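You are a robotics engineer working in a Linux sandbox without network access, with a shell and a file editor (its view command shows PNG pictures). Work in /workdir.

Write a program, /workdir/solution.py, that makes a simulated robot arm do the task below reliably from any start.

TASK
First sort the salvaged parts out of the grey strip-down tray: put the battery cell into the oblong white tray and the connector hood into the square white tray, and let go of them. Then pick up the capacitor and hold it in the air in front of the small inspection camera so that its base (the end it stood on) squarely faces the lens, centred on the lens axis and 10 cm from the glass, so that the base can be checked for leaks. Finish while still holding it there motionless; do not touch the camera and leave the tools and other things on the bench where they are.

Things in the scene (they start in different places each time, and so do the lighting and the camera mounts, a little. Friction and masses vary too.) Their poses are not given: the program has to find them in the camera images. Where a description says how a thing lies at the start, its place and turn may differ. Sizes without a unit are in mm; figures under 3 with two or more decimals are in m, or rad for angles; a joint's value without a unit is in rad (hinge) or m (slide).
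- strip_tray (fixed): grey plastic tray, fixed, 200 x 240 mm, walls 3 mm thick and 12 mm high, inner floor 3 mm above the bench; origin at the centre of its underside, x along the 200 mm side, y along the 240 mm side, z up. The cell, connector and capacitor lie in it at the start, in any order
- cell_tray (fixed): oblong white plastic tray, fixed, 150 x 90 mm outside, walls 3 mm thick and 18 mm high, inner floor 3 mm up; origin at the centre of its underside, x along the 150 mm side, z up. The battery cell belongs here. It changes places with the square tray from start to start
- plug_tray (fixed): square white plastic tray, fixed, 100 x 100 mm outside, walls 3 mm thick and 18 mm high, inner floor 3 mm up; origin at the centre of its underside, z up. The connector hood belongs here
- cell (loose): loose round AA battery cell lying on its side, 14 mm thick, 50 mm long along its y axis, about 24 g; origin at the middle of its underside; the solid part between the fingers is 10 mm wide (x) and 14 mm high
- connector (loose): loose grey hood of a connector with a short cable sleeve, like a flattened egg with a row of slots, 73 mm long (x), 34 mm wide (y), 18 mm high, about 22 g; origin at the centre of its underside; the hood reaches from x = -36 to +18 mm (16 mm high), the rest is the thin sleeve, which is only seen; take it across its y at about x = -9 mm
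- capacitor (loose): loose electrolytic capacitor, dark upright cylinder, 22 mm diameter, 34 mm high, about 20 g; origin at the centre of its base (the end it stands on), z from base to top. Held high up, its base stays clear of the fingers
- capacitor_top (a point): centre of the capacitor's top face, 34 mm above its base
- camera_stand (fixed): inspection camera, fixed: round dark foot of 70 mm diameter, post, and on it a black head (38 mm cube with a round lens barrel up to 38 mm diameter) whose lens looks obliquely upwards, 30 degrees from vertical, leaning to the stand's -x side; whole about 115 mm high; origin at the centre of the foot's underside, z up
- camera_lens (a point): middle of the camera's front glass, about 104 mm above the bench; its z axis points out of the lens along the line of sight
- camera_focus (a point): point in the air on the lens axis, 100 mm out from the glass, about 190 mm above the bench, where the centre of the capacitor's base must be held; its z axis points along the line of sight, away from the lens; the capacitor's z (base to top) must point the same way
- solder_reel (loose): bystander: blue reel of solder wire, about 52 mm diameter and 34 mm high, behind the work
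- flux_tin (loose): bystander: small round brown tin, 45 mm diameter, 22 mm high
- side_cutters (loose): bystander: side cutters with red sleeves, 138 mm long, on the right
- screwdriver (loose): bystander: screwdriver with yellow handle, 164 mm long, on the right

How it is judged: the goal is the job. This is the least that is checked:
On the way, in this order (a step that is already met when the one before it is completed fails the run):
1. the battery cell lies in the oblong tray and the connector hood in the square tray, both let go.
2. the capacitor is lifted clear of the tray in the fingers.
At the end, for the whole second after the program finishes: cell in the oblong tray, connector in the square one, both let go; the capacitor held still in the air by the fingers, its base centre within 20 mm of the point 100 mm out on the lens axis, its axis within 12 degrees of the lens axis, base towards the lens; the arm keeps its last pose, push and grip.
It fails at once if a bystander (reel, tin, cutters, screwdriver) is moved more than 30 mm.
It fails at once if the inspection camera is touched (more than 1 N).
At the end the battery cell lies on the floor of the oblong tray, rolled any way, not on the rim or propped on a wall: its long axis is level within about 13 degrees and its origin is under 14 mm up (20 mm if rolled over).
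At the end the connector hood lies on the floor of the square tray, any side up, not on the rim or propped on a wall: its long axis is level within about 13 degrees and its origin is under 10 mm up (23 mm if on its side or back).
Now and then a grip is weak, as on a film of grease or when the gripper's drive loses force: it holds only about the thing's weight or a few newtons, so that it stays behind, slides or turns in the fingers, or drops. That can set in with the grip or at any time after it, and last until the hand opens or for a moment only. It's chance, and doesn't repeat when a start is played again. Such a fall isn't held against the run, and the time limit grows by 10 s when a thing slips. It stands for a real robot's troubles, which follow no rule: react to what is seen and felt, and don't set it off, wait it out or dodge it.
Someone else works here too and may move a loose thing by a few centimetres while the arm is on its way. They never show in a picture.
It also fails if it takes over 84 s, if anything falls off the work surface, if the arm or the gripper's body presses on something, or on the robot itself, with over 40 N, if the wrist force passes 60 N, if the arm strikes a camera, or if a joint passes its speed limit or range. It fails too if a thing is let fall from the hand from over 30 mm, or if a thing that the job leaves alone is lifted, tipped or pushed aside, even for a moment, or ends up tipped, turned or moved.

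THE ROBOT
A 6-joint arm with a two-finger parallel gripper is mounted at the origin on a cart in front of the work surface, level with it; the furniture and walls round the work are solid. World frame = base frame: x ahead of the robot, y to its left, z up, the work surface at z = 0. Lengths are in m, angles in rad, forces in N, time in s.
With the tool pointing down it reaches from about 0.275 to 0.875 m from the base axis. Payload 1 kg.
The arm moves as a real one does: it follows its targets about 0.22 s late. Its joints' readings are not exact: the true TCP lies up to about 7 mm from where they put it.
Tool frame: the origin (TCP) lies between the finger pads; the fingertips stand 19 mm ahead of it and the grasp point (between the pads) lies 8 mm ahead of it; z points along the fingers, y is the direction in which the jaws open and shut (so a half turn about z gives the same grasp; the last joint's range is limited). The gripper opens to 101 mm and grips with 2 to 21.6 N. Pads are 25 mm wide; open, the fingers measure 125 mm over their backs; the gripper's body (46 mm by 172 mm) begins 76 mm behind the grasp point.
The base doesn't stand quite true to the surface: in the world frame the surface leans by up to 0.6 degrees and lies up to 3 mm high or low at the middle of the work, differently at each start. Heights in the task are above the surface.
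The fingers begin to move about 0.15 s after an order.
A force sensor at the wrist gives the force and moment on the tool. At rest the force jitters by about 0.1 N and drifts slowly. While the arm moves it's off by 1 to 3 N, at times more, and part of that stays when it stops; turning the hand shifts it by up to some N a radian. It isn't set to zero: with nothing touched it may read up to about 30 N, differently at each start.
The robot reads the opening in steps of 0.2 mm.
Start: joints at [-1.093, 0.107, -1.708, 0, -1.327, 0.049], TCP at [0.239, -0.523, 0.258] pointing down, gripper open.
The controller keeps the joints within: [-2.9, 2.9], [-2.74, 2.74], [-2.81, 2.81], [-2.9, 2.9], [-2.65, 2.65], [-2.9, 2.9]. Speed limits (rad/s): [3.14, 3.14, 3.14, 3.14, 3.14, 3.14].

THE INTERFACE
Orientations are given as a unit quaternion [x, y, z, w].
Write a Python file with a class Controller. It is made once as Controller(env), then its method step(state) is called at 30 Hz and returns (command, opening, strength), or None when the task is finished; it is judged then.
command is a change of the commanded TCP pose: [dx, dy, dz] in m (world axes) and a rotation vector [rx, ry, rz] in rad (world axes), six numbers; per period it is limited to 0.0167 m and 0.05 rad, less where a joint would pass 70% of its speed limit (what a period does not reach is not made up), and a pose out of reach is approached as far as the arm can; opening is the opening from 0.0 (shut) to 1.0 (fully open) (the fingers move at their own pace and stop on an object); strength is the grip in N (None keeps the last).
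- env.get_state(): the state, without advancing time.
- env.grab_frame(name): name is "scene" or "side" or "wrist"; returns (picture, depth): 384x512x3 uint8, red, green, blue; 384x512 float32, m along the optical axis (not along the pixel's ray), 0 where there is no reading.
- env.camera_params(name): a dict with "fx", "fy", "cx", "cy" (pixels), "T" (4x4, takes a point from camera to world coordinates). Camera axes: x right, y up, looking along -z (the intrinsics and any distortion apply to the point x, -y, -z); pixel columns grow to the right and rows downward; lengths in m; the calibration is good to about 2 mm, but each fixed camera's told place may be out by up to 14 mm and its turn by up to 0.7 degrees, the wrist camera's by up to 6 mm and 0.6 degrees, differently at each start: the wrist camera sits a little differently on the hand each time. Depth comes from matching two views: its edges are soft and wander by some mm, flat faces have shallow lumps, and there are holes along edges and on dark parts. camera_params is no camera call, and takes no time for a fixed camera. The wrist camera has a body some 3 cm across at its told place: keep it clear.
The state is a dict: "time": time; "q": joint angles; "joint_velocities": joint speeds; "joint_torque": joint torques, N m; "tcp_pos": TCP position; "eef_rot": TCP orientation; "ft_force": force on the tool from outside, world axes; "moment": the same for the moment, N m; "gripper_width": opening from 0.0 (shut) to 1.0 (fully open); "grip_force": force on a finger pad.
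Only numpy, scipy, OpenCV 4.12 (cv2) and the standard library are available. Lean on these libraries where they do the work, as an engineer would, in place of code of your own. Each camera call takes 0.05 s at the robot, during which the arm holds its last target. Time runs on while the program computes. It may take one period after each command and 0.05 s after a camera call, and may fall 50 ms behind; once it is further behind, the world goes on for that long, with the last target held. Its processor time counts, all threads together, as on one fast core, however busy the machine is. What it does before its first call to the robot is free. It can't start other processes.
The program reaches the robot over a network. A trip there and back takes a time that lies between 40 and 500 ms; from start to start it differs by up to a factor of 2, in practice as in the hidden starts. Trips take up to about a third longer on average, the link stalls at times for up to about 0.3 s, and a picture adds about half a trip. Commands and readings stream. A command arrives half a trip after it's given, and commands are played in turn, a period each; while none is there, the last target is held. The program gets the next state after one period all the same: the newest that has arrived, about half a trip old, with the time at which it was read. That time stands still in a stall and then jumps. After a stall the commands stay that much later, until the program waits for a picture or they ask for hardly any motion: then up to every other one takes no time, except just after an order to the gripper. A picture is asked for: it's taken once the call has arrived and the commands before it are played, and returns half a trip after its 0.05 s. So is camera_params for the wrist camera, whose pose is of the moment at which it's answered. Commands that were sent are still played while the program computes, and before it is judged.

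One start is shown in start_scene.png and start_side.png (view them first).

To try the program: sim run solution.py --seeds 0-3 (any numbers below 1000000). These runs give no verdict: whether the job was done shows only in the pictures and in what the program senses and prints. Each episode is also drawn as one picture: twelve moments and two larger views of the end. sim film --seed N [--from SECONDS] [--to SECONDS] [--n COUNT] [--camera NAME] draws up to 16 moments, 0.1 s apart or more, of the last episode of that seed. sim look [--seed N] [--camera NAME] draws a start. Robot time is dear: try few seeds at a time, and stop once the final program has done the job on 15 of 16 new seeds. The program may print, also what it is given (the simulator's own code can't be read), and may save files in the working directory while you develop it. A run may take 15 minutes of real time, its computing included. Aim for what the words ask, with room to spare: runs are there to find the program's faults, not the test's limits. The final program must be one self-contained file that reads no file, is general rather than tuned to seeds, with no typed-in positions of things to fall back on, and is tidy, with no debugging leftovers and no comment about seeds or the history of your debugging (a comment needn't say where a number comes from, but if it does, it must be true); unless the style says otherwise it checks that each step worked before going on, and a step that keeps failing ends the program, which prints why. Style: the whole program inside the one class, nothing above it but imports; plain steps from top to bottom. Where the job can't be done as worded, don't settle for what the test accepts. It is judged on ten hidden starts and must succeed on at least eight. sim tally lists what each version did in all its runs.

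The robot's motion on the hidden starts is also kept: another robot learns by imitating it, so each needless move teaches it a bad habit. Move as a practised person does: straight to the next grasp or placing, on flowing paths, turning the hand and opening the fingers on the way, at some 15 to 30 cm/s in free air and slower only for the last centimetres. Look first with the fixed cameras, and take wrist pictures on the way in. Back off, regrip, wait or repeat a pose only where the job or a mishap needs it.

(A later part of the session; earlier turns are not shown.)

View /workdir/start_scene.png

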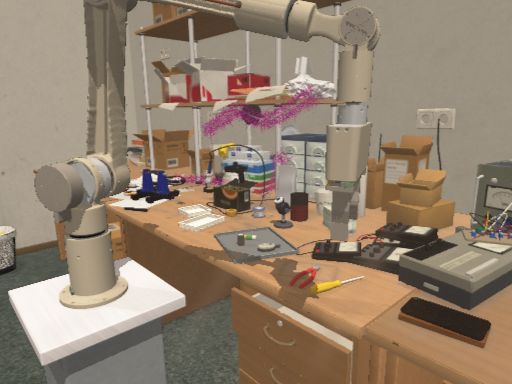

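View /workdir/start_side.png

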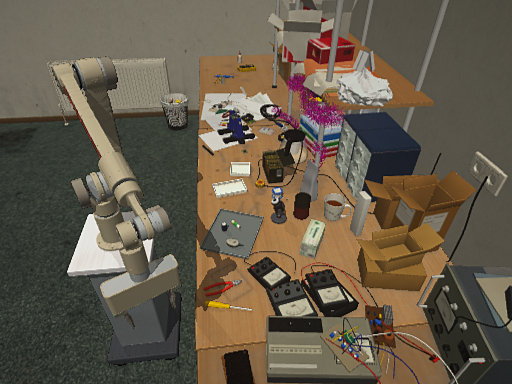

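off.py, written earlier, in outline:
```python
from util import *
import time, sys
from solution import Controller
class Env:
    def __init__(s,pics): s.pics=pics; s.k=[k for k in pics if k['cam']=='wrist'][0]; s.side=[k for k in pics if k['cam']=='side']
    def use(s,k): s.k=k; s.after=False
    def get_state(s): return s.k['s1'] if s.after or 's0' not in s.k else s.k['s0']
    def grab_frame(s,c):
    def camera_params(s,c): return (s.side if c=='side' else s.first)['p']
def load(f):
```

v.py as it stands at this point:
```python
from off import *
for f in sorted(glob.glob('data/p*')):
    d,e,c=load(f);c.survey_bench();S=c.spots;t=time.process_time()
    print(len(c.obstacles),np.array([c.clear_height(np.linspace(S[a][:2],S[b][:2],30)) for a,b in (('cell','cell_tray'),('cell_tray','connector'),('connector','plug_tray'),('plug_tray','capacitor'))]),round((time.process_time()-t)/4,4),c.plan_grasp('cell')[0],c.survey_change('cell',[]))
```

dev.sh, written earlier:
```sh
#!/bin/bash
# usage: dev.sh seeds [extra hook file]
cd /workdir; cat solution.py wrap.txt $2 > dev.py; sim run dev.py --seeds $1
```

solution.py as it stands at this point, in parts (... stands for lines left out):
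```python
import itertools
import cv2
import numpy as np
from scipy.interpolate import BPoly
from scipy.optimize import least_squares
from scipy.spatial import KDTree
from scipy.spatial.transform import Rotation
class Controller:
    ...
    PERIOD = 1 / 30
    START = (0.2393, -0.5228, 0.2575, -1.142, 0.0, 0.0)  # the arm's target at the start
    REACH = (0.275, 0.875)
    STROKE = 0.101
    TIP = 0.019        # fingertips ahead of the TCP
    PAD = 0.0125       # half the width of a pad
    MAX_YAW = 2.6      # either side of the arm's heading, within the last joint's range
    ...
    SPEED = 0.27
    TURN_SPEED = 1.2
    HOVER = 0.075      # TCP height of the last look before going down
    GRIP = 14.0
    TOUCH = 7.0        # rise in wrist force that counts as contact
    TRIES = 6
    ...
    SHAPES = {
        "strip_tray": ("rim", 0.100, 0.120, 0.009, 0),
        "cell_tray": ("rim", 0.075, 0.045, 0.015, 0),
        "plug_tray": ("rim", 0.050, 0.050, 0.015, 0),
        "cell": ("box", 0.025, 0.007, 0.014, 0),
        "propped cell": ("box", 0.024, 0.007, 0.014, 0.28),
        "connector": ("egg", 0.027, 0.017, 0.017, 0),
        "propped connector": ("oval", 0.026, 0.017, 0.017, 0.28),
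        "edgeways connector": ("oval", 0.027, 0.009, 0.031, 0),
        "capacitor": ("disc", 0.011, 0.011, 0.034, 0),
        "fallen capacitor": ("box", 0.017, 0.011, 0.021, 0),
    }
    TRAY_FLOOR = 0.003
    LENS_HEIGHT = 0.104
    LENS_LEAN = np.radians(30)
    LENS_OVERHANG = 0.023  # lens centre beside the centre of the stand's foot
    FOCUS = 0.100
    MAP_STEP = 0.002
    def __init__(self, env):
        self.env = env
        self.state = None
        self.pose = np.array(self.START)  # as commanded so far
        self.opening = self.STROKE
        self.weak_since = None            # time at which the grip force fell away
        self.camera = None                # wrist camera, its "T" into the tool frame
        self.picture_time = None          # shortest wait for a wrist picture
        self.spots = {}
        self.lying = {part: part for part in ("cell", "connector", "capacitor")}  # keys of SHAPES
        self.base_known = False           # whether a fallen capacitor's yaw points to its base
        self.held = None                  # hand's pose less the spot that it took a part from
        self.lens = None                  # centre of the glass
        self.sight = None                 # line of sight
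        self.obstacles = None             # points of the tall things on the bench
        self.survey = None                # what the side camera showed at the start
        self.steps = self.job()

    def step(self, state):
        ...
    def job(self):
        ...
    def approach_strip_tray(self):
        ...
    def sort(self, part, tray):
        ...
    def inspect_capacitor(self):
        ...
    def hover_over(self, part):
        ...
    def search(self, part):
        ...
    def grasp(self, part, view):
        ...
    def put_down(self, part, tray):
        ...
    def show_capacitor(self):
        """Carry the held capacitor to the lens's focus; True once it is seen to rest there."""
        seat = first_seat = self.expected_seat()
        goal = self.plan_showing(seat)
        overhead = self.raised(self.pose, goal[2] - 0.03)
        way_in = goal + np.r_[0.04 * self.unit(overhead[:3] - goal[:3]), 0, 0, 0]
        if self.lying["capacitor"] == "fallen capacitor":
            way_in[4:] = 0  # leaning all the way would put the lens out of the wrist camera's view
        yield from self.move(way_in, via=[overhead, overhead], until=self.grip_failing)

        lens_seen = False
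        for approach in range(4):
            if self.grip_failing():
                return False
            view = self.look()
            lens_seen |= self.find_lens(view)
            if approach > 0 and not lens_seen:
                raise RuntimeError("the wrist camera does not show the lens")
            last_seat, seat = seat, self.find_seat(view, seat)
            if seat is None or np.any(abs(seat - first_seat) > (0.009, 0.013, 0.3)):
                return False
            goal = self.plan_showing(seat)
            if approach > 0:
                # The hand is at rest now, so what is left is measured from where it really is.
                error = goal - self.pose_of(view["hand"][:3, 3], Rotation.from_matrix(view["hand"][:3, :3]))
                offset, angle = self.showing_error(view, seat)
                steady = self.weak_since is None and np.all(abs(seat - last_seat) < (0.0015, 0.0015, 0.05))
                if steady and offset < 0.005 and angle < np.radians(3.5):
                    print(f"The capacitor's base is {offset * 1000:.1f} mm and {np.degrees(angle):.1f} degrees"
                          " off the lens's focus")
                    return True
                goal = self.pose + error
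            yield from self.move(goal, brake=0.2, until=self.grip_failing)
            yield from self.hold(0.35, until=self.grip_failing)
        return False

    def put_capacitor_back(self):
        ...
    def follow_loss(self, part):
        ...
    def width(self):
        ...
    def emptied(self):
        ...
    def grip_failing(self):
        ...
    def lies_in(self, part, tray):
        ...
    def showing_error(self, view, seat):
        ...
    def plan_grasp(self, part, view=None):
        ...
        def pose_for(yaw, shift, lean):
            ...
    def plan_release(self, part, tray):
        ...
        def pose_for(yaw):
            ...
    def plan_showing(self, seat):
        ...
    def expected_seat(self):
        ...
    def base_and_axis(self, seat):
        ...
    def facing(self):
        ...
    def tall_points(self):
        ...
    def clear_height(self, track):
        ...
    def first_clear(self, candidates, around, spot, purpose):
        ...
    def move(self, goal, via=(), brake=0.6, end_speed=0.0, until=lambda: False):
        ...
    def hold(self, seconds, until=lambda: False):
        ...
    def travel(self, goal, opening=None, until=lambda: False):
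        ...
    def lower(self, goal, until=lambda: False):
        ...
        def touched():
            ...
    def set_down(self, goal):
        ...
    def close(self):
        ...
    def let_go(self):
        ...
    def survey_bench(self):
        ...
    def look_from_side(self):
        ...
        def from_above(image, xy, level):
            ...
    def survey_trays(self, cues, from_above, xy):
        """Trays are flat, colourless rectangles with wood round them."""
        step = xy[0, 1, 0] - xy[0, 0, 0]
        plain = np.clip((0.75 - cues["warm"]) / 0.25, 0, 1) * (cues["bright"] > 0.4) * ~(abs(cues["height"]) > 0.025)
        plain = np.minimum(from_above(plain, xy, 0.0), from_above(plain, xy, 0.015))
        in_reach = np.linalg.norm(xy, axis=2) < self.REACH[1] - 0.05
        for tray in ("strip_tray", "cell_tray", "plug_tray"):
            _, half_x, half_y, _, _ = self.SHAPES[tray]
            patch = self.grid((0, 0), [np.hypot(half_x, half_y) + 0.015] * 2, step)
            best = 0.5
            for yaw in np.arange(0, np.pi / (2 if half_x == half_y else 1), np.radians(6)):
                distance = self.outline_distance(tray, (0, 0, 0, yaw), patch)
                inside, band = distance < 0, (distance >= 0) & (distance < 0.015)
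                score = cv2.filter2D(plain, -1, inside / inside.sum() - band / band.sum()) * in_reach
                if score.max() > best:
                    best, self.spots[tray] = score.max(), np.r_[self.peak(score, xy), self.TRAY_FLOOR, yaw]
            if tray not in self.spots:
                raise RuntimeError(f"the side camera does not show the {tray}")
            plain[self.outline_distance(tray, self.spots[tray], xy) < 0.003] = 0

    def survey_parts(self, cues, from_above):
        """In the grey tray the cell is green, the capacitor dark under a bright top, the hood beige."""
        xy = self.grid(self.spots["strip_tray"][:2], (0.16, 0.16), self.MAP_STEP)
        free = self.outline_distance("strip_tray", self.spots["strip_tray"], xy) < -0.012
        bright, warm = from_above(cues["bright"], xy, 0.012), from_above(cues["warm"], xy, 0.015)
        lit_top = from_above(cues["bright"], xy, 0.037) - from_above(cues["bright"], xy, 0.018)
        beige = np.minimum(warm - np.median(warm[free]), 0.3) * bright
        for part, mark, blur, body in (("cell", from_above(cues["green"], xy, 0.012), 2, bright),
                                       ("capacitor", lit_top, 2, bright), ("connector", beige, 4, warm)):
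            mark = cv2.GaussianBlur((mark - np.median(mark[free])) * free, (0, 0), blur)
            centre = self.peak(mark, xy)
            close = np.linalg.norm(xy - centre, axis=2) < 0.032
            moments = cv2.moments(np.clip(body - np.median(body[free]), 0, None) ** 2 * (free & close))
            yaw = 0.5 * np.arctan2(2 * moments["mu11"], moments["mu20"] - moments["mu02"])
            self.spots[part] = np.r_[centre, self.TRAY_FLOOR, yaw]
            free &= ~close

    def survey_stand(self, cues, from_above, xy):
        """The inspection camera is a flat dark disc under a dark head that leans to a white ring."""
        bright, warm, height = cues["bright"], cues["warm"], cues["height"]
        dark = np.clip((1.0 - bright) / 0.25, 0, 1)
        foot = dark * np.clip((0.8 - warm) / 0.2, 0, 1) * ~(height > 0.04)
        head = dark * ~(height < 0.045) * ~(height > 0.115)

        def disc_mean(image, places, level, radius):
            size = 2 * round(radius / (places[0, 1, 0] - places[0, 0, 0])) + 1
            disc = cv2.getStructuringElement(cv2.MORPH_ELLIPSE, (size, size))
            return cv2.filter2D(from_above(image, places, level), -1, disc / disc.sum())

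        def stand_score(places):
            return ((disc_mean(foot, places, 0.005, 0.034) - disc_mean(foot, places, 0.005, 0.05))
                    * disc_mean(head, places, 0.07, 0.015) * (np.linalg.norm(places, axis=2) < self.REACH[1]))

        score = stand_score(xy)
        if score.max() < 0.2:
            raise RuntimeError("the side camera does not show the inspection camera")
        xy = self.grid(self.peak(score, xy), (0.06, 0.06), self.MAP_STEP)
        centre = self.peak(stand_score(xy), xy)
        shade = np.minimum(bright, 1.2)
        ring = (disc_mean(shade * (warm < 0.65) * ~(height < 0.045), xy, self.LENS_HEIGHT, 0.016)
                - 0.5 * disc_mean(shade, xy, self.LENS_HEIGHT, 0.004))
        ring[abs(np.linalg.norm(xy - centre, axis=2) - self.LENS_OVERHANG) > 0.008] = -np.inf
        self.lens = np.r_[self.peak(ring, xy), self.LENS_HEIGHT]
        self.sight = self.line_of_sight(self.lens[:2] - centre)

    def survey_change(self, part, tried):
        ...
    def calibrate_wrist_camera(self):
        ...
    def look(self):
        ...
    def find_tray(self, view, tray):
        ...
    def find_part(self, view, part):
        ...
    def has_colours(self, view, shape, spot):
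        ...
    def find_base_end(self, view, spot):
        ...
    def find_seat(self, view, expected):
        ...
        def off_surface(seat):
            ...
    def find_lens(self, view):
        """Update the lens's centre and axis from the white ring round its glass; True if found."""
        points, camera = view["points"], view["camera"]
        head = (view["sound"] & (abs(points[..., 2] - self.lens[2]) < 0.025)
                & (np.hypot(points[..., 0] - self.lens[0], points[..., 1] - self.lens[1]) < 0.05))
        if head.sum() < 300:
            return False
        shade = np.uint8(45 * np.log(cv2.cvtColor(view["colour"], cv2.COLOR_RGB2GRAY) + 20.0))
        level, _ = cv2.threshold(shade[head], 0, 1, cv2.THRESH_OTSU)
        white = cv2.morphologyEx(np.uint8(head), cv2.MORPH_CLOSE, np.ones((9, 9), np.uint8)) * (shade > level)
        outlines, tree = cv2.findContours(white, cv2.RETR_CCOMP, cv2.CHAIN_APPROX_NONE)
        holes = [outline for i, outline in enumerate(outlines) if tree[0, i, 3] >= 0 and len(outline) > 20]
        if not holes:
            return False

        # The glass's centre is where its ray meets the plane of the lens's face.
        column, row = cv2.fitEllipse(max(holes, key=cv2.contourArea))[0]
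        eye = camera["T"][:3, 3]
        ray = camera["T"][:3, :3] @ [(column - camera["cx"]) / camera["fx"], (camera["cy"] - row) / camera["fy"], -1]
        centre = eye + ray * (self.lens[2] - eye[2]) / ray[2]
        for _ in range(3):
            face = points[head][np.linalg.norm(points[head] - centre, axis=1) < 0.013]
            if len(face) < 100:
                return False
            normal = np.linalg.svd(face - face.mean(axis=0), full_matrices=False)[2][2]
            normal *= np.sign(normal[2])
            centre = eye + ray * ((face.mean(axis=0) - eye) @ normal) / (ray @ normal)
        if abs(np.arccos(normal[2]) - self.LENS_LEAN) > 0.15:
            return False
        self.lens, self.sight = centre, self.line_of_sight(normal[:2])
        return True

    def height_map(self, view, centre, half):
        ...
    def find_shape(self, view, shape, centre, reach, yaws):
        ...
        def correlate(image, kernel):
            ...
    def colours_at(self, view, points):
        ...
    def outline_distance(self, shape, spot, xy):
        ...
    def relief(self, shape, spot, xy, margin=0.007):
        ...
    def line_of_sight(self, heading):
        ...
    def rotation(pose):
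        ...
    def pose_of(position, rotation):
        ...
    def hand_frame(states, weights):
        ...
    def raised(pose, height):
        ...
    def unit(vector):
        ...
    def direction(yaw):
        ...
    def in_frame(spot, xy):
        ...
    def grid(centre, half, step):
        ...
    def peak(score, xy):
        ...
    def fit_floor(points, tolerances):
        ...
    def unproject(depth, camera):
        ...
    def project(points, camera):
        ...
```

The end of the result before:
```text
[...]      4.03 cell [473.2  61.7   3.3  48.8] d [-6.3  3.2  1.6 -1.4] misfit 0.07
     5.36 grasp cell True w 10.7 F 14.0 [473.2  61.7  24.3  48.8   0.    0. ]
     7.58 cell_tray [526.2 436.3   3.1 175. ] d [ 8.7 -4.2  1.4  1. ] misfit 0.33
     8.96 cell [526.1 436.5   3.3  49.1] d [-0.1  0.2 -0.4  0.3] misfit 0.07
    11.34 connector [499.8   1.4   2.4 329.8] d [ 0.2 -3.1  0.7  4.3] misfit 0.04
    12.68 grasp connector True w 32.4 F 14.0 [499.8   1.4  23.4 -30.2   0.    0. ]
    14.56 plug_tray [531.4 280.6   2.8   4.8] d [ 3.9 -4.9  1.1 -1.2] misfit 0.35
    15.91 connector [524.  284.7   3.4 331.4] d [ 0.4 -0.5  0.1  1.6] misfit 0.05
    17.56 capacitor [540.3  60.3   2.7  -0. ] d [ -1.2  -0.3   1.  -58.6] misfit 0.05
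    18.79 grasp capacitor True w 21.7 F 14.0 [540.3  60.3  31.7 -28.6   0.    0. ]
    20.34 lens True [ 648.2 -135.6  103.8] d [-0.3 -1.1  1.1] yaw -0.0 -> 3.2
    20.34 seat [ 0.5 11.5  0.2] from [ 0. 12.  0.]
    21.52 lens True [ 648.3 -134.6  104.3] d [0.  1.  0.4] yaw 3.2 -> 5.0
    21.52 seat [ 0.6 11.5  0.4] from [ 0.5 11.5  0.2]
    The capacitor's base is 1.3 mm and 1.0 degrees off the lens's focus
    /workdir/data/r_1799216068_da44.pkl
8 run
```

```bash
cd /workdir; cat > marg.py <<'E'
from off import *
import re
src=open('solution.py').read()
src=src.replace("            best = 0.5\n","            best = 0.5; acc=0*plain\n").replace("                if score.max() > best:\n","                acc=np.maximum(acc,score)\n                if score.max() > best:\n")
src=src.replace("            plain[self.outline","            self.rep(acc,xy,0.06)\n            plain[self.outline").replace("        if score.max() < 0.2:","        self.rep(score,xy,0.05)\n        if score.max() < 0.2:").replace("            centre = self.peak(mark, xy)\n","            centre = self.peak(mark, xy); self.rep(mark,xy,0.03,0)\n")
g={};exec(src,g);C=g['Controller']
def rep(self,sc,xy,r,pos=1):
    p=self.peak(sc,xy);o=np.where(np.linalg.norm(xy-p,axis=2)>r,sc,0);q=self.peak(o,xy)
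    print('%.2f/%.2f'%(sc.max(),o.max())+('@%.2f,%5.2f'%tuple(q) if pos else ''),end=' | ')
C.rep=rep
seen=set()
for f in sorted(glob.glob(sys.argv[1])):
    d=pickle.load(open(f,'rb'))
    if 'pics' not in d: continue
    e=Env(d['pics']);key=round(e.side['p']['T'][0,3],5)
    if key in seen: continue
    seen.add(key);c=C(e);c.state=e.get_state();print(f[-8:-4],end=' ');c.survey_bench();print()
E
python3 marg.py 'data/[pr]*'
cat > v.py <<'E'
from off import *
from scipy.optimize import minimize
for f in sorted(glob.glob('data/r_*')):
    d,e,c=load(f);k=d['pics'][-1]
    if k['cam']!='wrist' or k['pose'][2]<0.19 or k['pose'][2]>0.24 or k['pose'][5]>0: continue
    e.use(k);v=c.look();c.lens=k['lens'].copy()
    if not c.find_lens(v): continue
    im=v['colour'].astype('f4')+1;w=np.log(im[...,0]/im[...,2]);a=np.linspace(0,6.283,120);ring=np.c_[np.cos(a),np.sin(a),0*a]
    z=c.lens[2]-0.104+0.002
    def sc(p):
        P=lambda r:cv2.remap(w,c.project((np.r_[p,z]+r*ring)[None],v['camera']),None,cv2.INTER_LINEAR)[0]
        return -np.clip(P(0.0362)-P(0.0338),0,1).mean()
    p0=c.lens[:2]-0.023*c.unit(c.sight[:2]);G=c.grid(p0,(0.007,0.007),0.0003).reshape(-1,2);p=G[np.argmin([sc(x) for x in G])];o=p-c.lens[:2]
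    print(f[-8:-4],'plane yaw %.1f foot yaw %.1f overhang %.1f'%(np.degrees(c.facing()),np.degrees(np.arctan2(o[1],o[0])),1000*np.linalg.norm(o)))
E
python3 v.py; python3 show.py data/r_1799216076_85ef.pkl
```

View /workdir/pics/t.png

```text
6941 0.84/0.47@0.49, 0.06 | 0.72/0.57@0.52, 0.35 | 0.82/0.49@0.44, 0.65 | 3.35/0.02 | 1.37/1.00 | 0.25/0.07 | 0.39/0.15@0.85, 0.14 | 
d0ba 0.81/0.46@0.57, 0.38 | 0.77/0.56@0.41, 0.70 | 0.82/0.59@0.43, 0.68 | 2.96/0.06 | 1.35/0.94 | 0.25/0.06 | 0.43/0.20@0.85, 0.15 | 
a07a 0.82/0.45@0.52,-0.01 | 0.78/0.57@0.50, 0.30 | 0.84/0.57@0.45, 0.68 | 3.51/0.07 | 1.41/1.00 | 0.36/0.09 | 0.40/0.14@0.30,-0.29 | 
2a3d 0.83/0.47@0.48, 0.09 | 0.78/0.58@0.53, 0.31 | 0.82/0.55@0.42, 0.67 | 2.28/0.01 | 1.38/0.85 | 0.21/0.12 | 0.40/0.18@0.71, 0.31 | 
266f 0.82/0.57@0.54, 0.29 | 0.77/0.55@0.41, 0.69 | 0.75/0.58@0.42, 0.67 | 1.56/0.03 | 1.28/0.79 | 0.25/0.12 | 0.41/0.18@0.70, 0.30 | 
c7c2 0.84/0.50@0.52,-0.04 | 0.77/0.55@0.56, 0.29 | 0.84/0.58@0.42, 0.67 | 2.32/0.01 | 1.30/0.84 | 0.31/0.09 | 0.40/0.18@0.71, 0.31 | 
0721 0.90/0.51@0.52,-0.04 | 0.78/0.58@0.47, 0.27 | 0.81/0.56@0.43, 0.70 | 0.56/0.05 | 0.95/0.58 | 0.14/0.11 | 0.39/0.11@0.70, 0.34 | 
6946 0.83/0.44@0.48, 0.02 | 0.83/0.57@0.58, 0.42 | 0.81/0.57@0.45, 0.68 | 1.86/0.05 | 1.40/0.91 | 0.25/0.06 | 0.41/0.17@0.72, 0.32 | 
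74ef 0.83/0.46@0.48,-0.02 | 0.80/0.57@0.45, 0.45 | 0.79/0.57@0.42, 0.68 | 2.50/0.01 | 1.32/0.92 | 0.29/0.09 | 0.41/0.22@0.70, 0.32 | 
cba8 0.82/0.45@0.50,-0.04 | 0.76/0.55@0.53, 0.24 | 0.86/0.58@0.44, 0.66 | 1.12/0.01 | 1.17/0.85 | 0.25/0.12 | 0.40/0.15@0.71, 0.29 | 
8337 0.84/0.47@0.45, 0.62 | 0.68/0.57@0.46, 0.35 | 0.84/0.55@0.42, 0.66 | 1.32/0.02 | 1.34/0.76 | 0.18/0.07 | 0.40/0.17@0.49, 0.72 | 
1398 0.80/0.56@0.54, 0.36 | 0.68/0.55@0.42, 0.70 | 0.72/0.56@0.43, 0.69 | 1.30/0.01 | 1.21/0.89 | 0.29/0.11 | 0.38/0.28@0.71, 0.32 | 
3104 0.80/0.47@0.51,-0.01 | 0.74/0.58@0.51, 0.29 | 0.79/0.59@0.44, 0.68 | 2.25/0.03 | 1.48/0.97 | 0.19/0.09 | 0.40/0.12@0.84, 0.21 | 
137e 0.78/0.50@0.46,-0.06 | 0.80/0.57@0.47, 0.24 | 0.81/0.57@0.43, 0.65 | 1.43/0.02 | 1.29/0.86 | 0.25/0.15 | 0.38/0.17@0.70, 0.29 | 
28be 0.78/0.41@0.53,-0.01 | 0.73/0.57@0.46, 0.30 | 0.83/0.56@0.43, 0.67 | 3.62/0.07 | 1.41/0.78 | 0.26/0.10 | 0.41/0.19@0.45,-0.59 | 
86d0 0.81/0.46@0.49,-0.04 | 0.76/0.58@0.40, 0.71 | 0.78/0.57@0.41, 0.69 | 2.25/0.05 | 1.39/0.91 | 0.24/0.09 | 0.40/0.18@0.69, 0.34 | 
9303 0.77/0.46@0.44, 0.06 | 0.76/0.54@0.40, 0.69 | 0.77/0.57@0.42, 0.67 | 3.75/0.03 | 1.37/1.02 | 0.26/0.08 | 0.41/0.16@0.84, 0.14 | 
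5031 0.84/0.45@0.47,-0.01 | 0.77/0.56@0.46, 0.55 | 0.76/0.57@0.42, 0.69 | 1.25/0.01 | 1.36/0.89 | 0.21/0.06 | 0.38/0.16@0.79, 0.12 | 
7b39 0.84/0.45@0.52, 0.03 | 0.75/0.55@0.43, 0.69 | 0.82/0.58@0.44, 0.67 | 1.50/0.02 | 1.45/0.81 | 0.24/0.12 | 0.39/0.13@0.76, 0.36 | 
da44 0.81/0.45@0.50,-0.03 | 0.75/0.56@0.52, 0.29 | 0.83/0.58@0.42, 0.67 | 2.41/0.05 | 1.38/0.89 | 0.23/0.07 | 0.40/0.27@0.84, 0.15 | 
85ef 0.84/0.44@0.53,-0.07 | 0.75/0.56@0.48, 0.23 | 0.81/0.58@0.43, 0.69 | 2.24/0.01 | 1.46/0.85 | 0.29/0.15 | 0.40/0.14@0.69, 0.38 | 
4867 plane yaw -19.8 foot yaw -19.8 overhang 23.0
4e59 plane yaw -24.6 foot yaw -19.9 overhang 22.9
2529 plane yaw 10.4 foot yaw 9.3 overhang 23.8
a55f plane yaw -12.8 foot yaw -12.6 overhang 22.1
cbce plane yaw -20.3 foot yaw -18.6 overhang 23.1
ae8d plane yaw 10.8 foot yaw 11.6 overhang 22.8
137e plane yaw 0.3 foot yaw 0.3 overhang 22.7
28be plane yaw 15.9 foot yaw 16.0 overhang 23.9
86d0 plane yaw -22.1 foot yaw -21.1 overhang 23.2
9303 plane yaw -16.9 foot yaw -16.6 overhang 22.3
5031 plane yaw 14.5 foot yaw 16.3 overhang 22.6
7b39 plane yaw 5.3 foot yaw 6.9 overhang 22.8
da44 plane yaw 5.0 foot yaw 4.8 overhang 23.6
85ef plane yaw -16.2 foot yaw -12.6 overhang 23.9
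q range [-1.1 -0.1 -2.2 -0.4 -1.3  0. ] [ 0.8  0.5 -1.7  0.  -0.7  1.7] path 3.04
```

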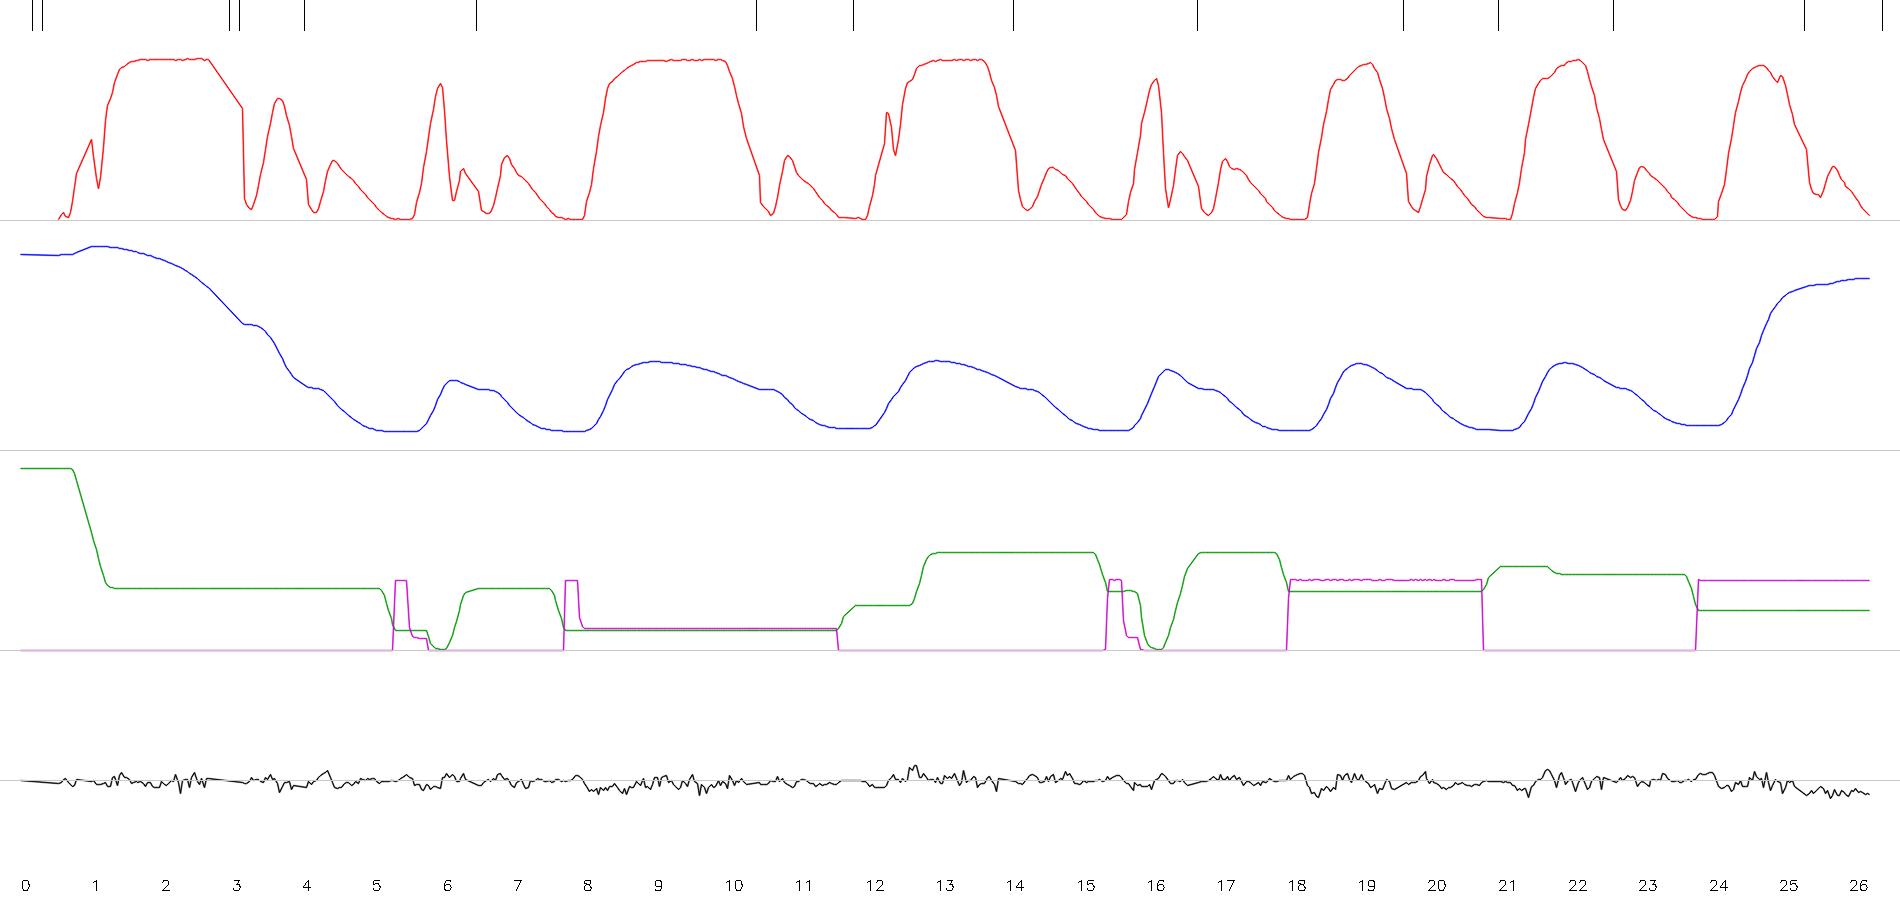

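```bash
cd /workdir; python3 - <<'E'
s=open('solution.py').read()
def sub(a,b):
    global s
    assert s.count(a)==1,a
    s=s.replace(a,b)
sub('''            return ((disc_mean(foot, places, 0.005, 0.034) - disc_mean(foot, places, 0.005, 0.05))
                    * disc_mean(head, places, 0.07, 0.015) * (np.linalg.norm(places, axis=2) < self.REACH[1]))
''','''            round_foot = disc_mean(foot, places, 0.005, 0.034) - disc_mean(foot, places, 0.005, 0.05)
            lone_head = disc_mean(head, places, 0.07, 0.015) - disc_mean(height > 0.045, places, 0.07, 0.055)
            return round_foot * np.maximum(lone_head, 0) * (np.linalg.norm(places, axis=2) < self.REACH[1])
''')
sub("if score.max() < 0.2:","if score.max() < 0.12:")
sub('''        lit_top = from_above(cues["bright"], xy, 0.037) - from_above(cues["bright"], xy, 0.018)
''','''        lit_top = from_above(cues["bright"], xy, 0.037) / (from_above(cues["bright"], xy, 0.018) + 0.3)
''')
sub("        self.lens, self.sight = centre, self.line_of_sight(normal[:2])\n","        self.lens_normals.append(normal)\n        self.lens, self.sight = centre, self.line_of_sight(np.mean(self.lens_normals, axis=0)[:2])\n")
sub("        self.obstacles = None ","        self.lens_normals = []            # of its face, one from each wrist picture that showed it\n        self.obstacles = None ")
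sub("        lens_seen = False\n","")
sub('''            lens_seen |= self.find_lens(view)
            if approach > 0 and not lens_seen:''','''            self.find_lens(view)
            if approach > 0 and not self.lens_normals:''')
sub("offset < 0.005 and angle","offset < 0.006 and angle")
open('solution.py','w').write(s)
E
sed -i 's/score.max() < 0.2:/score.max() < 0.12:/g' marg.py; python3 marg.py 'data/[pr]*' | cut -c1-4,74-;  python3 off.py 'data/p*' | cut -c1-140
```

```text
6941 3.35/0.02 | 3.10/1.53 | 0.25/0.07 | 0.30/0.09@0.46,-0.58 | 
d0ba 2.96/0.06 | 2.88/1.28 | 0.25/0.06 | 0.25/0.10@0.44,-0.58 | 
a07a 3.51/0.07 | 3.15/1.41 | 0.36/0.09 | 0.26/0.11@0.31, 0.74 | 
2a3d 2.28/0.01 | 2.71/1.14 | 0.21/0.12 | 0.32/0.13@0.49, 0.71 | 
266f 1.56/0.03 | 2.19/1.02 | 0.25/0.12 | 0.29/0.08@0.46,-0.59 | 
c7c2 2.32/0.01 | 2.50/1.05 | 0.31/0.09 | 0.29/0.11@0.79, 0.10 | 
0721 0.56/0.05 | 1.05/0.54 | 0.14/0.11 | 0.29/0.08@0.28, 0.72 | 
6946 1.86/0.05 | 3.03/1.42 | 0.25/0.06 | 0.31/0.11@0.80, 0.10 | 
74ef 2.50/0.01 | 2.84/1.34 | 0.29/0.09 | 0.30/0.07@0.29, 0.34 | 
cba8 1.12/0.01 | 1.81/1.12 | 0.25/0.12 | 0.27/0.06@0.29,-0.42 | 
8337 1.32/0.02 | 3.05/1.05 | 0.18/0.07 | 0.28/0.15@0.49, 0.72 | 
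1398 1.30/0.01 | 1.68/1.01 | 0.29/0.11 | 0.22/0.07@0.71, 0.32 | 
3104 2.25/0.03 | 3.09/1.49 | 0.19/0.09 | 0.30/0.06@0.47,-0.58 | 
137e 1.43/0.02 | 1.94/1.04 | 0.25/0.15 | 0.24/0.08@0.56, 0.67 | 
28be 3.62/0.07 | 3.12/1.20 | 0.26/0.10 | 0.29/0.19@0.45,-0.59 | 
86d0 2.25/0.05 | 3.17/1.40 | 0.24/0.09 | 0.31/0.06@0.44,-0.60 | 
9303 3.75/0.03 | 3.15/1.75 | 0.26/0.08 | 0.32/0.11@0.46,-0.59 | 
5031 1.25/0.01 | 2.63/1.20 | 0.21/0.06 | 0.30/0.09@0.79, 0.12 | 
7b39 1.50/0.02 | 3.44/1.31 | 0.24/0.12 | 0.29/0.11@0.46,-0.59 | 
da44 2.41/0.05 | 3.08/1.23 | 0.23/0.07 | 0.29/0.11@0.84, 0.14 | 
85ef 2.24/0.01 | 3.02/1.08 | 0.29/0.15 | 0.29/0.11@0.45,-0.59 | 
data/p0_2aa26941.pkl 0.178  [  82.077    5.774 -123.505] 0 [ 0.682 -0.04 ] -6 [192, 279, 280]
data/p0_2cefd0ba.pkl 0.178  [  83.746   -2.254 -125.749] 0 [0.685 0.054] -18 [246, 154, 140]
data/p0_4998a07a.pkl 0.173  [  83.437   -1.327 -123.429] 0 [0.693 0.103] 0 [163, 173, 244]
data/p0_547a2a3d.pkl 0.180  [  79.376    1.658 -122.877] 0 [ 0.663 -0.053] 15 [174, 226, 147]
data/p0_60a0266f.pkl 0.181  [  83.021    0.456 -134.607] 0 [ 0.683 -0.051] -10 [179, 147, 119]
data/p0_71d3c7c2.pkl 0.177  [  85.91    -1.003 -126.693] 0 [0.655 0.121] -20 [190, 118, 179]
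data/p0_71d90721.pkl 0.177  [  87.35     4.17  -131.852] 0 [ 0.677 -0.057] 6 [165, 178, 222]
data/p0_81956946.pkl 0.177  [  82.831    0.201 -125.369] 0 [0.678 0.006] 5 [145, 197, 226]
data/p0_a85274ef.pkl 0.177  [  83.735    2.207 -126.752] 0 [0.666 0.056] 5 [155, 184, 234]
data/p0_dd93cba8.pkl 0.174  [  84.849    2.792 -126.948] 0 [ 0.693 -0.053] -6 [156, 199, 212]
data/p1_1799214268337.pkl 0.172  [  79.519   -0.91  -131.525] 0 [0.65  0.123] -17 [202, 239, 151]
data/p1_1799214281398.pkl 0.176  [  88.492   -0.82  -131.221] 0 [0.682 0.126] -22 [124, 208, 219]
data/p1_1799214293104.pkl 0.174  [  88.242   -0.132 -129.548] 0 [ 0.653 -0.086] -15 [145, 214, 249]
```

```bash
cd /workdir; python3 - <<'E'
s=open('solution.py').read()
a="        head = dark * ~(height < 0.045) * ~(height > 0.115)\n"
assert a in s
s=s.replace(a,"        head = dark * np.where(np.isnan(height), 0.5, (height > 0.045) & (height < 0.115))\n").replace("score.max() < 0.12:","score.max() < 0.08:")
open('solution.py','w').write(s)
E
sed -i 's/score.max() < 0.12:/score.max() < 0.08:/g' marg.py; python3 marg.py 'data/[pr]*' | cut -c1-4,110- | tr '\n' ' '
cat > hook_mix.txt <<'E'

    def approach_strip_tray(self):
        yield from Base.approach_strip_tray(self)
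        self.spots['cell'][:2]+=(0.02,0.03); self.spots['cell'][3]+=0.6; self.spots['connector'][:2]+=(-0.035,0.025); self.spots['capacitor'][:2]+=(0.0,-0.04)
    def step2(self,s): pass
    def grip_failing(self):
        if not hasattr(self,'faked') and self.state['tcp_pos'][2]>0.15:
            self.faked=self.state['time']; self.say('TEST WEAK')
        if hasattr(self,'faked') and self.state['time']<self.faked+0.2: return True
        return Base.grip_failing(self)
    def hook(self,r):
        t=self.state['time']
        if hasattr(self,'faked') and t>self.faked+3 and not hasattr(self,'until') and self.state['tcp_pos'][2]>0.125 and self.opening==0:
            self.until=t+0.2; self.say('TEST DROP')
        return (r[0],0.3,r[2]) if t<getattr(self,'until',0) else r
E
echo; ./dev.sh 6,14 hook_mix.txt | cut -c1-130
```

```text
6941 0.29/0.06@0.85, 0.14 |  d0ba 0.23/0.08@0.85, 0.14 |  a07a 0.26/0.05@0.31, 0.74 |  2a3d 0.22/0.05@0.48, 0.71 |  266f 0.29/0.07@0.85, 0.16 |  c7c2 0.26/0.08@0.79, 0.10 |  0721 0.29/0.04@0.28, 0.72 |  6946 0.30/0.05@0.80, 0.10 |  74ef 0.29/0.06@0.70, 0.31 |  cba8 0.27/0.05@0.85, 0.12 |  8337 0.28/0.06@0.49, 0.72 |  1398 0.22/0.06@0.71, 0.32 |  3104 0.26/0.05@0.84, 0.21 |  137e 0.23/0.08@0.56, 0.67 |  28be 0.28/0.10@0.45,-0.59 |  86d0 0.25/0.04@0.85, 0.18 |  9303 0.27/0.07@0.84, 0.14 |  5031 0.25/0.05@0.44,-0.58 |  7b39 0.26/0.06@0.46,-0.59 |  da44 0.29/0.11@0.84, 0.14 |  85ef 0.24/0.05@0.45,-0.59 |  
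seed 6: ran (33.31 s, 0.38 s of it while the program computed)
  peaks (forces smoothed over 0.04 s; joint_speed as a share of its limit): {'wrist_N': 20.55, 'joint_speed': 0.41}
  printed:
     3.21 strip_tray [483.3  38.9   5.6  20.2] d [-16.7  -6.1   2.6   2.2] misfit 0.46
     4.30 cell [535.4  17.8   6.9 166.4] d [-21.9 -25.1   1.3 -31.9] misfit 0.42
     4.30 cell [535.5  17.9   6.9 165.7] d [-21.8 -25.    1.3 -32.6] misfit 0.10
    The cell needs another approach
     5.28 cell [535.6  18.6   5.5 166. ] d [ 0.1  0.7 -1.4  0.3] misfit 0.06
     6.64 grasp cell True w 10.7 F 14.0 [535.6  18.6  26.5 -14.    0.    0. ]
     9.20 cell_tray [452.4 478.3   7.5   2.5] d [ 4.1 -5.7  1.9 -3.5] misfit 0.27
    10.57 cell [452.5 478.3   7.7 166.7] d [ 0.  -0.  -0.3  0.7] misfit 0.06
    The cell lies in the cell_tray
    12.66 connector [505.3 106.5   5.4 361.2] d [ 39.  -27.4  -0.2  -4.3] misfit 0.63
    12.66 connector [505.1 106.5   5.2   1.1] d [ 38.8 -27.4  -0.4  -4.4] misfit 0.03
    The connector needs another approach
    13.48 connector [504.4 107.1   5.5  -0.3] d [-0.7  0.7  0.2 -1.4] misfit 0.04
    14.82 grasp connector True w 32.4 F 14.0 [504.4 107.1  26.5  -0.3   0.    0. ]
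    16.38 plug_tray [491.4 291.7   6.2   5.5] d [ 3.1 -2.2  0.6 -0.5] misfit 0.29
    17.99 connector [483.1 291.6   6.9   1.4] d [ 0.7 -0.2  0.2  1.7] misfit 0.05
    The connector lies in the plug_tray
    19.95 capacitor [433.2   4.8   5.2   0. ] d [ -6.1   7.9  -0.5 -74.4] misfit 0.99
    19.95 capacitor [440.5  37.9   5.2  -0. ] d [  1.2  41.   -0.5 -74.4] misfit 0.21
    19.95 fallen capacitor [434.8  40.3   5.3 162. ] d [0. 0. 0. 0.] misfit 0.51
    The capacitor needs another approach
    20.68 capacitor [439.8  36.5   4.9  -0. ] d [-0.8 -1.4 -0.3 -0. ] misfit 0.05
    21.94 grasp capacitor True w 21.7 F 14.0 [439.8  36.5  33.9  -0.3   0.    0. ]
    22.84 TEST WEAK
    The capacitor is not held well; putting it back
    25.67 capacitor [440.2  36.7   5.3   0. ] d [0.4 0.2 0.4 0. ] misfit 0.05
    26.90 grasp capacitor True w 21.7 F 14.0 [440.2  36.7  34.3  -0.3   0.    0. ]
    27.70 TEST DROP
    27.97 FORCE 0.0 z 183
    The capacitor is not held well; putting it back
    The capacitor has slipped from the fingers
    Looking for the capacitor
    29.19 capacitor [428.3  30.7   7.    0. ] d [-11.9  -6.    1.7   0. ] misfit 0.99
    29.19 capacitor [704.8 230.2   2.2  -0. ] d [264.6 193.5  -3.1  -0. ] misfit 0.42
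    29.19 fallen capacitor [691.3  84.1   1.3 155.9] d [0. 0. 0. 0.] misfit 0.37
    29.19 change [ 723.3 -121.1]
    31.01 capacitor [420.2  16.7   0.    0. ] d [-20.  -20.   -5.3  -0. ] misfit 1.00
    31.01 capacitor [ 732.3 -120.3    3.3    0. ] d [ 292.1 -157.    -2.     0. ] misfit 0.27
    31.01 fallen capacitor [ 735.  -118.9    3.2   26.5] d [0. 0. 0. 0.] misfit 0.06
    31.90 fallen capacitor [ 736.  -119.5    5.    28.9] d [0. 0. 0. 0.] misfit 0.05
    Gave up at 31.7 s: cannot tell the fallen capacitor's base from its top
    /workdir/data/r_1799216228_7e23.pkl
seed 14: ran (43.26 s, 0.42 s of it while the program computed)
  peaks (forces smoothed over 0.04 s; joint_speed as a share of its limit): {'wrist_N': 1.35, 'joint_speed': 0.52}
  printed:
     3.08 strip_tray [515.6  28.2   3.4   7. ] d [0.6 3.2 0.4 1. ] misfit 0.32
     4.22 cell [536.6 -17.4   4.5 127.4] d [-19.  -23.6   1.1 -36.3] misfit 0.22
     4.22 cell [536.9 -17.6   4.5 127.3] d [-18.7 -23.9   1.1 -36.5] misfit 0.16
     4.22 wrong colours cell
     4.22 propped cell [536.1 -17.8   4.5 305.3] d [0. 0. 0. 0.] misfit 0.20
    The cell needs another approach
     5.28 propped cell [538.2 -17.8   3.3 130.6] d [0. 0. 0. 0.] misfit 0.20
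     5.28 cell [537.6 -16.8   3.2 129.3] d [ 1.4  1.  -1.2  3.9] misfit 0.11
     6.70 grasp cell True w 10.7 F 14.0 [537.6 -16.8  24.2 -50.8   0.    0. ]
     9.38 cell_tray [500.5 474.7   2.6   8.1] d [ 9.9 -3.5 -0.8  2.1] misfit 0.39
    10.85 cell [500.6 474.4   2.5 130.2] d [ 0.1 -0.4 -0.6  0.9] misfit 0.08
    The cell lies in the cell_tray
    13.08 connector [553.5  73.4   2.8 348.4] d [ 38.9 -23.8  -0.6   5.9] misfit 0.63
    13.08 connector [554.   73.5   2.8 350.6] d [ 39.4 -23.7  -0.5   8.1] misfit 0.05
    The connector needs another approach
    13.92 connector [553.   72.8   2.9 350.9] d [-1.  -0.7  0.   0.3] misfit 0.05
    15.28 grasp connector True w 32.4 F 14.0 [553.   72.8  23.9  -9.1   0.    0. ]
    17.02 plug_tray [570.1 295.5   3.1  78.3] d [ 4.5 -2.8 -0.2  0.3] misfit 0.32
    18.48 connector [562.4 296.4   3.1 351. ] d [ 1.1 -0.4 -0.5  0.1] misfit 0.06
    The connector lies in the plug_tray
    20.32 capacitor [499.8  44.2   2.8   0. ] d [ 20.2  -4.   -0.6 -68.9] misfit 1.00
    20.32 capacitor [482.4  91.9   2.8   0. ] d [  2.8  43.7  -0.6 -68.9] misfit 0.37
    20.32 fallen capacitor [476.6  94.8   2.8 149.9] d [0. 0. 0. 0.] misfit 0.61
    Looking for the capacitor
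    21.12 capacitor [493.7  34.2   1.7  -0. ] d [ 14.2 -14.   -1.7 -68.9] misfit 0.99
    21.12 capacitor [481.5  90.    1.7   0. ] d [  1.9  41.8  -1.6 -68.9] misfit 0.06
    21.98 capacitor [482.1  89.    3.6   0. ] d [ 0.7 -1.   1.8  0. ] misfit 0.07
    23.25 grasp capacitor True w 21.7 F 14.0 [482.1  89.   32.6  -9.1   0.    0. ]
    24.15 TEST WEAK
    The capacitor is not held well; putting it back
    26.99 capacitor [481.1  88.9   1.2  -0. ] d [-1.  -0.1 -2.4 -0. ] misfit 0.05
    28.32 grasp capacitor True w 21.7 F 14.0 [481.1  88.9  30.2  -9.1   0.    0. ]
    29.16 TEST DROP
    29.43 FORCE 4.0 z 185
    29.77 lens True [659.6 125.5 102.7] d [ 4.1  1.2 -1.7] yaw -26.6 -> -19.3
    29.77 seat None from [-0. 12.  0.]
    The capacitor is not held well; putting it back
    The capacitor has slipped from the fingers
    Looking for the capacitor
    30.71 capacitor [473.1  77.9   2.3  -0. ] d [ -8.  -11.1   1.1  -0. ] misfit 0.99
    30.71 capacitor [552.2 298.9   2.7  -0. ] d [ 71.1 210.    1.5  -0. ] misfit 0.35
    30.71 fallen capacitor [570.2 298.6   2.8 100. ] d [0. 0. 0. 0.] misfit 0.31
    30.71 wrong colours fallen capacitor
    30.71 change [710.6  28.2]
    32.32 capacitor [461.1  68.9   0.    0. ] d [-20.  -20.   -1.2   0. ] misfit 1.00
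    32.32 capacitor [714.8  24.5   4.4   0. ] d [233.7 -64.5   3.2   0. ] misfit 0.27
    32.32 fallen capacitor [712.5  29.2   4.3 115.3] d [0. 0. 0. 0.] misfit 0.08
    32.32 wrong colours fallen capacitor
    33.22 capacitor [716.5  24.4   3.3  -0. ] d [ 1.6 -0.  -1.1 -0. ] misfit 0.28
    33.22 capacitor [717.3  24.5   3.3  -0. ] d [ 2.5  0.1 -1.1 -0. ] misfit 0.28
    33.22 fallen capacitor [714.3  29.    3.3 118.2] d [0. 0. 0. 0.] misfit 0.10
    33.22 wrong colours fallen capacitor
    The grip on the capacitor is wrong: 34 mm, 13.8 N
    34.82 grasp capacitor False w 39.6 F 0.0 [717.3  24.5  32.3  -9.1   0.    0. ]
    35.57 capacitor [721.3  21.1   0.3  -0. ] d [ 4.  -3.4 -3.1  0. ] misfit 0.37
    35.57 capacitor [719.6  19.3   0.2   0. ] d [ 2.3 -5.3 -3.1  0. ] misfit 0.35
    35.57 fallen capacitor [717.3  24.8   0.2 127.9] d [0. 0. 0. 0.] misfit 0.23
    35.57 wrong colours fallen capacitor
    Looking for the capacitor
    36.47 capacitor [715.5  28.4   1.4   0. ] d [-1.8  3.9 -2.   0. ] misfit 0.28
    36.47 capacitor [715.3  28.6   1.4  -0. ] d [-2.   4.1 -2.  -0. ] misfit 0.27
    36.47 fallen capacitor [717.4  25.6   1.2 140.8] d [0. 0. 0. 0.] misfit 0.06
    37.58 fallen capacitor [717.7  24.    3.  135.5] d [0. 0. 0. 0.] misfit 0.05
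    38.91 grasp capacitor True w 21.7 F 14.0 [711.4  30.2  27.3 -44.5 -16.1 -16.4]
    40.38 lens True [662.5 125.6 104.7] d [2.8 0.1 2. ] yaw -19.3 -> -19.7
    40.38 seat [ 1.8 17.2 67.4] from [ 2.8 16.2 67.1]
    41.85 lens True [661.8 126.3 106.8] d [-0.7  0.7  2.1] yaw -19.7 -> -20.3
    41.85 seat [ 1.8 17.2 68.1] from [ 1.8 17.2 67.4]
    The capacitor's base is 3.3 mm and 1.1 degrees off the lens's focus
    /workdir/data/r_1799216236_1581.pkl
seed 6 drawn, picture: /workdir/pics/film_36_6.png
seed 14 drawn, picture: /workdir/pics/film_36_14.png
2 run
```

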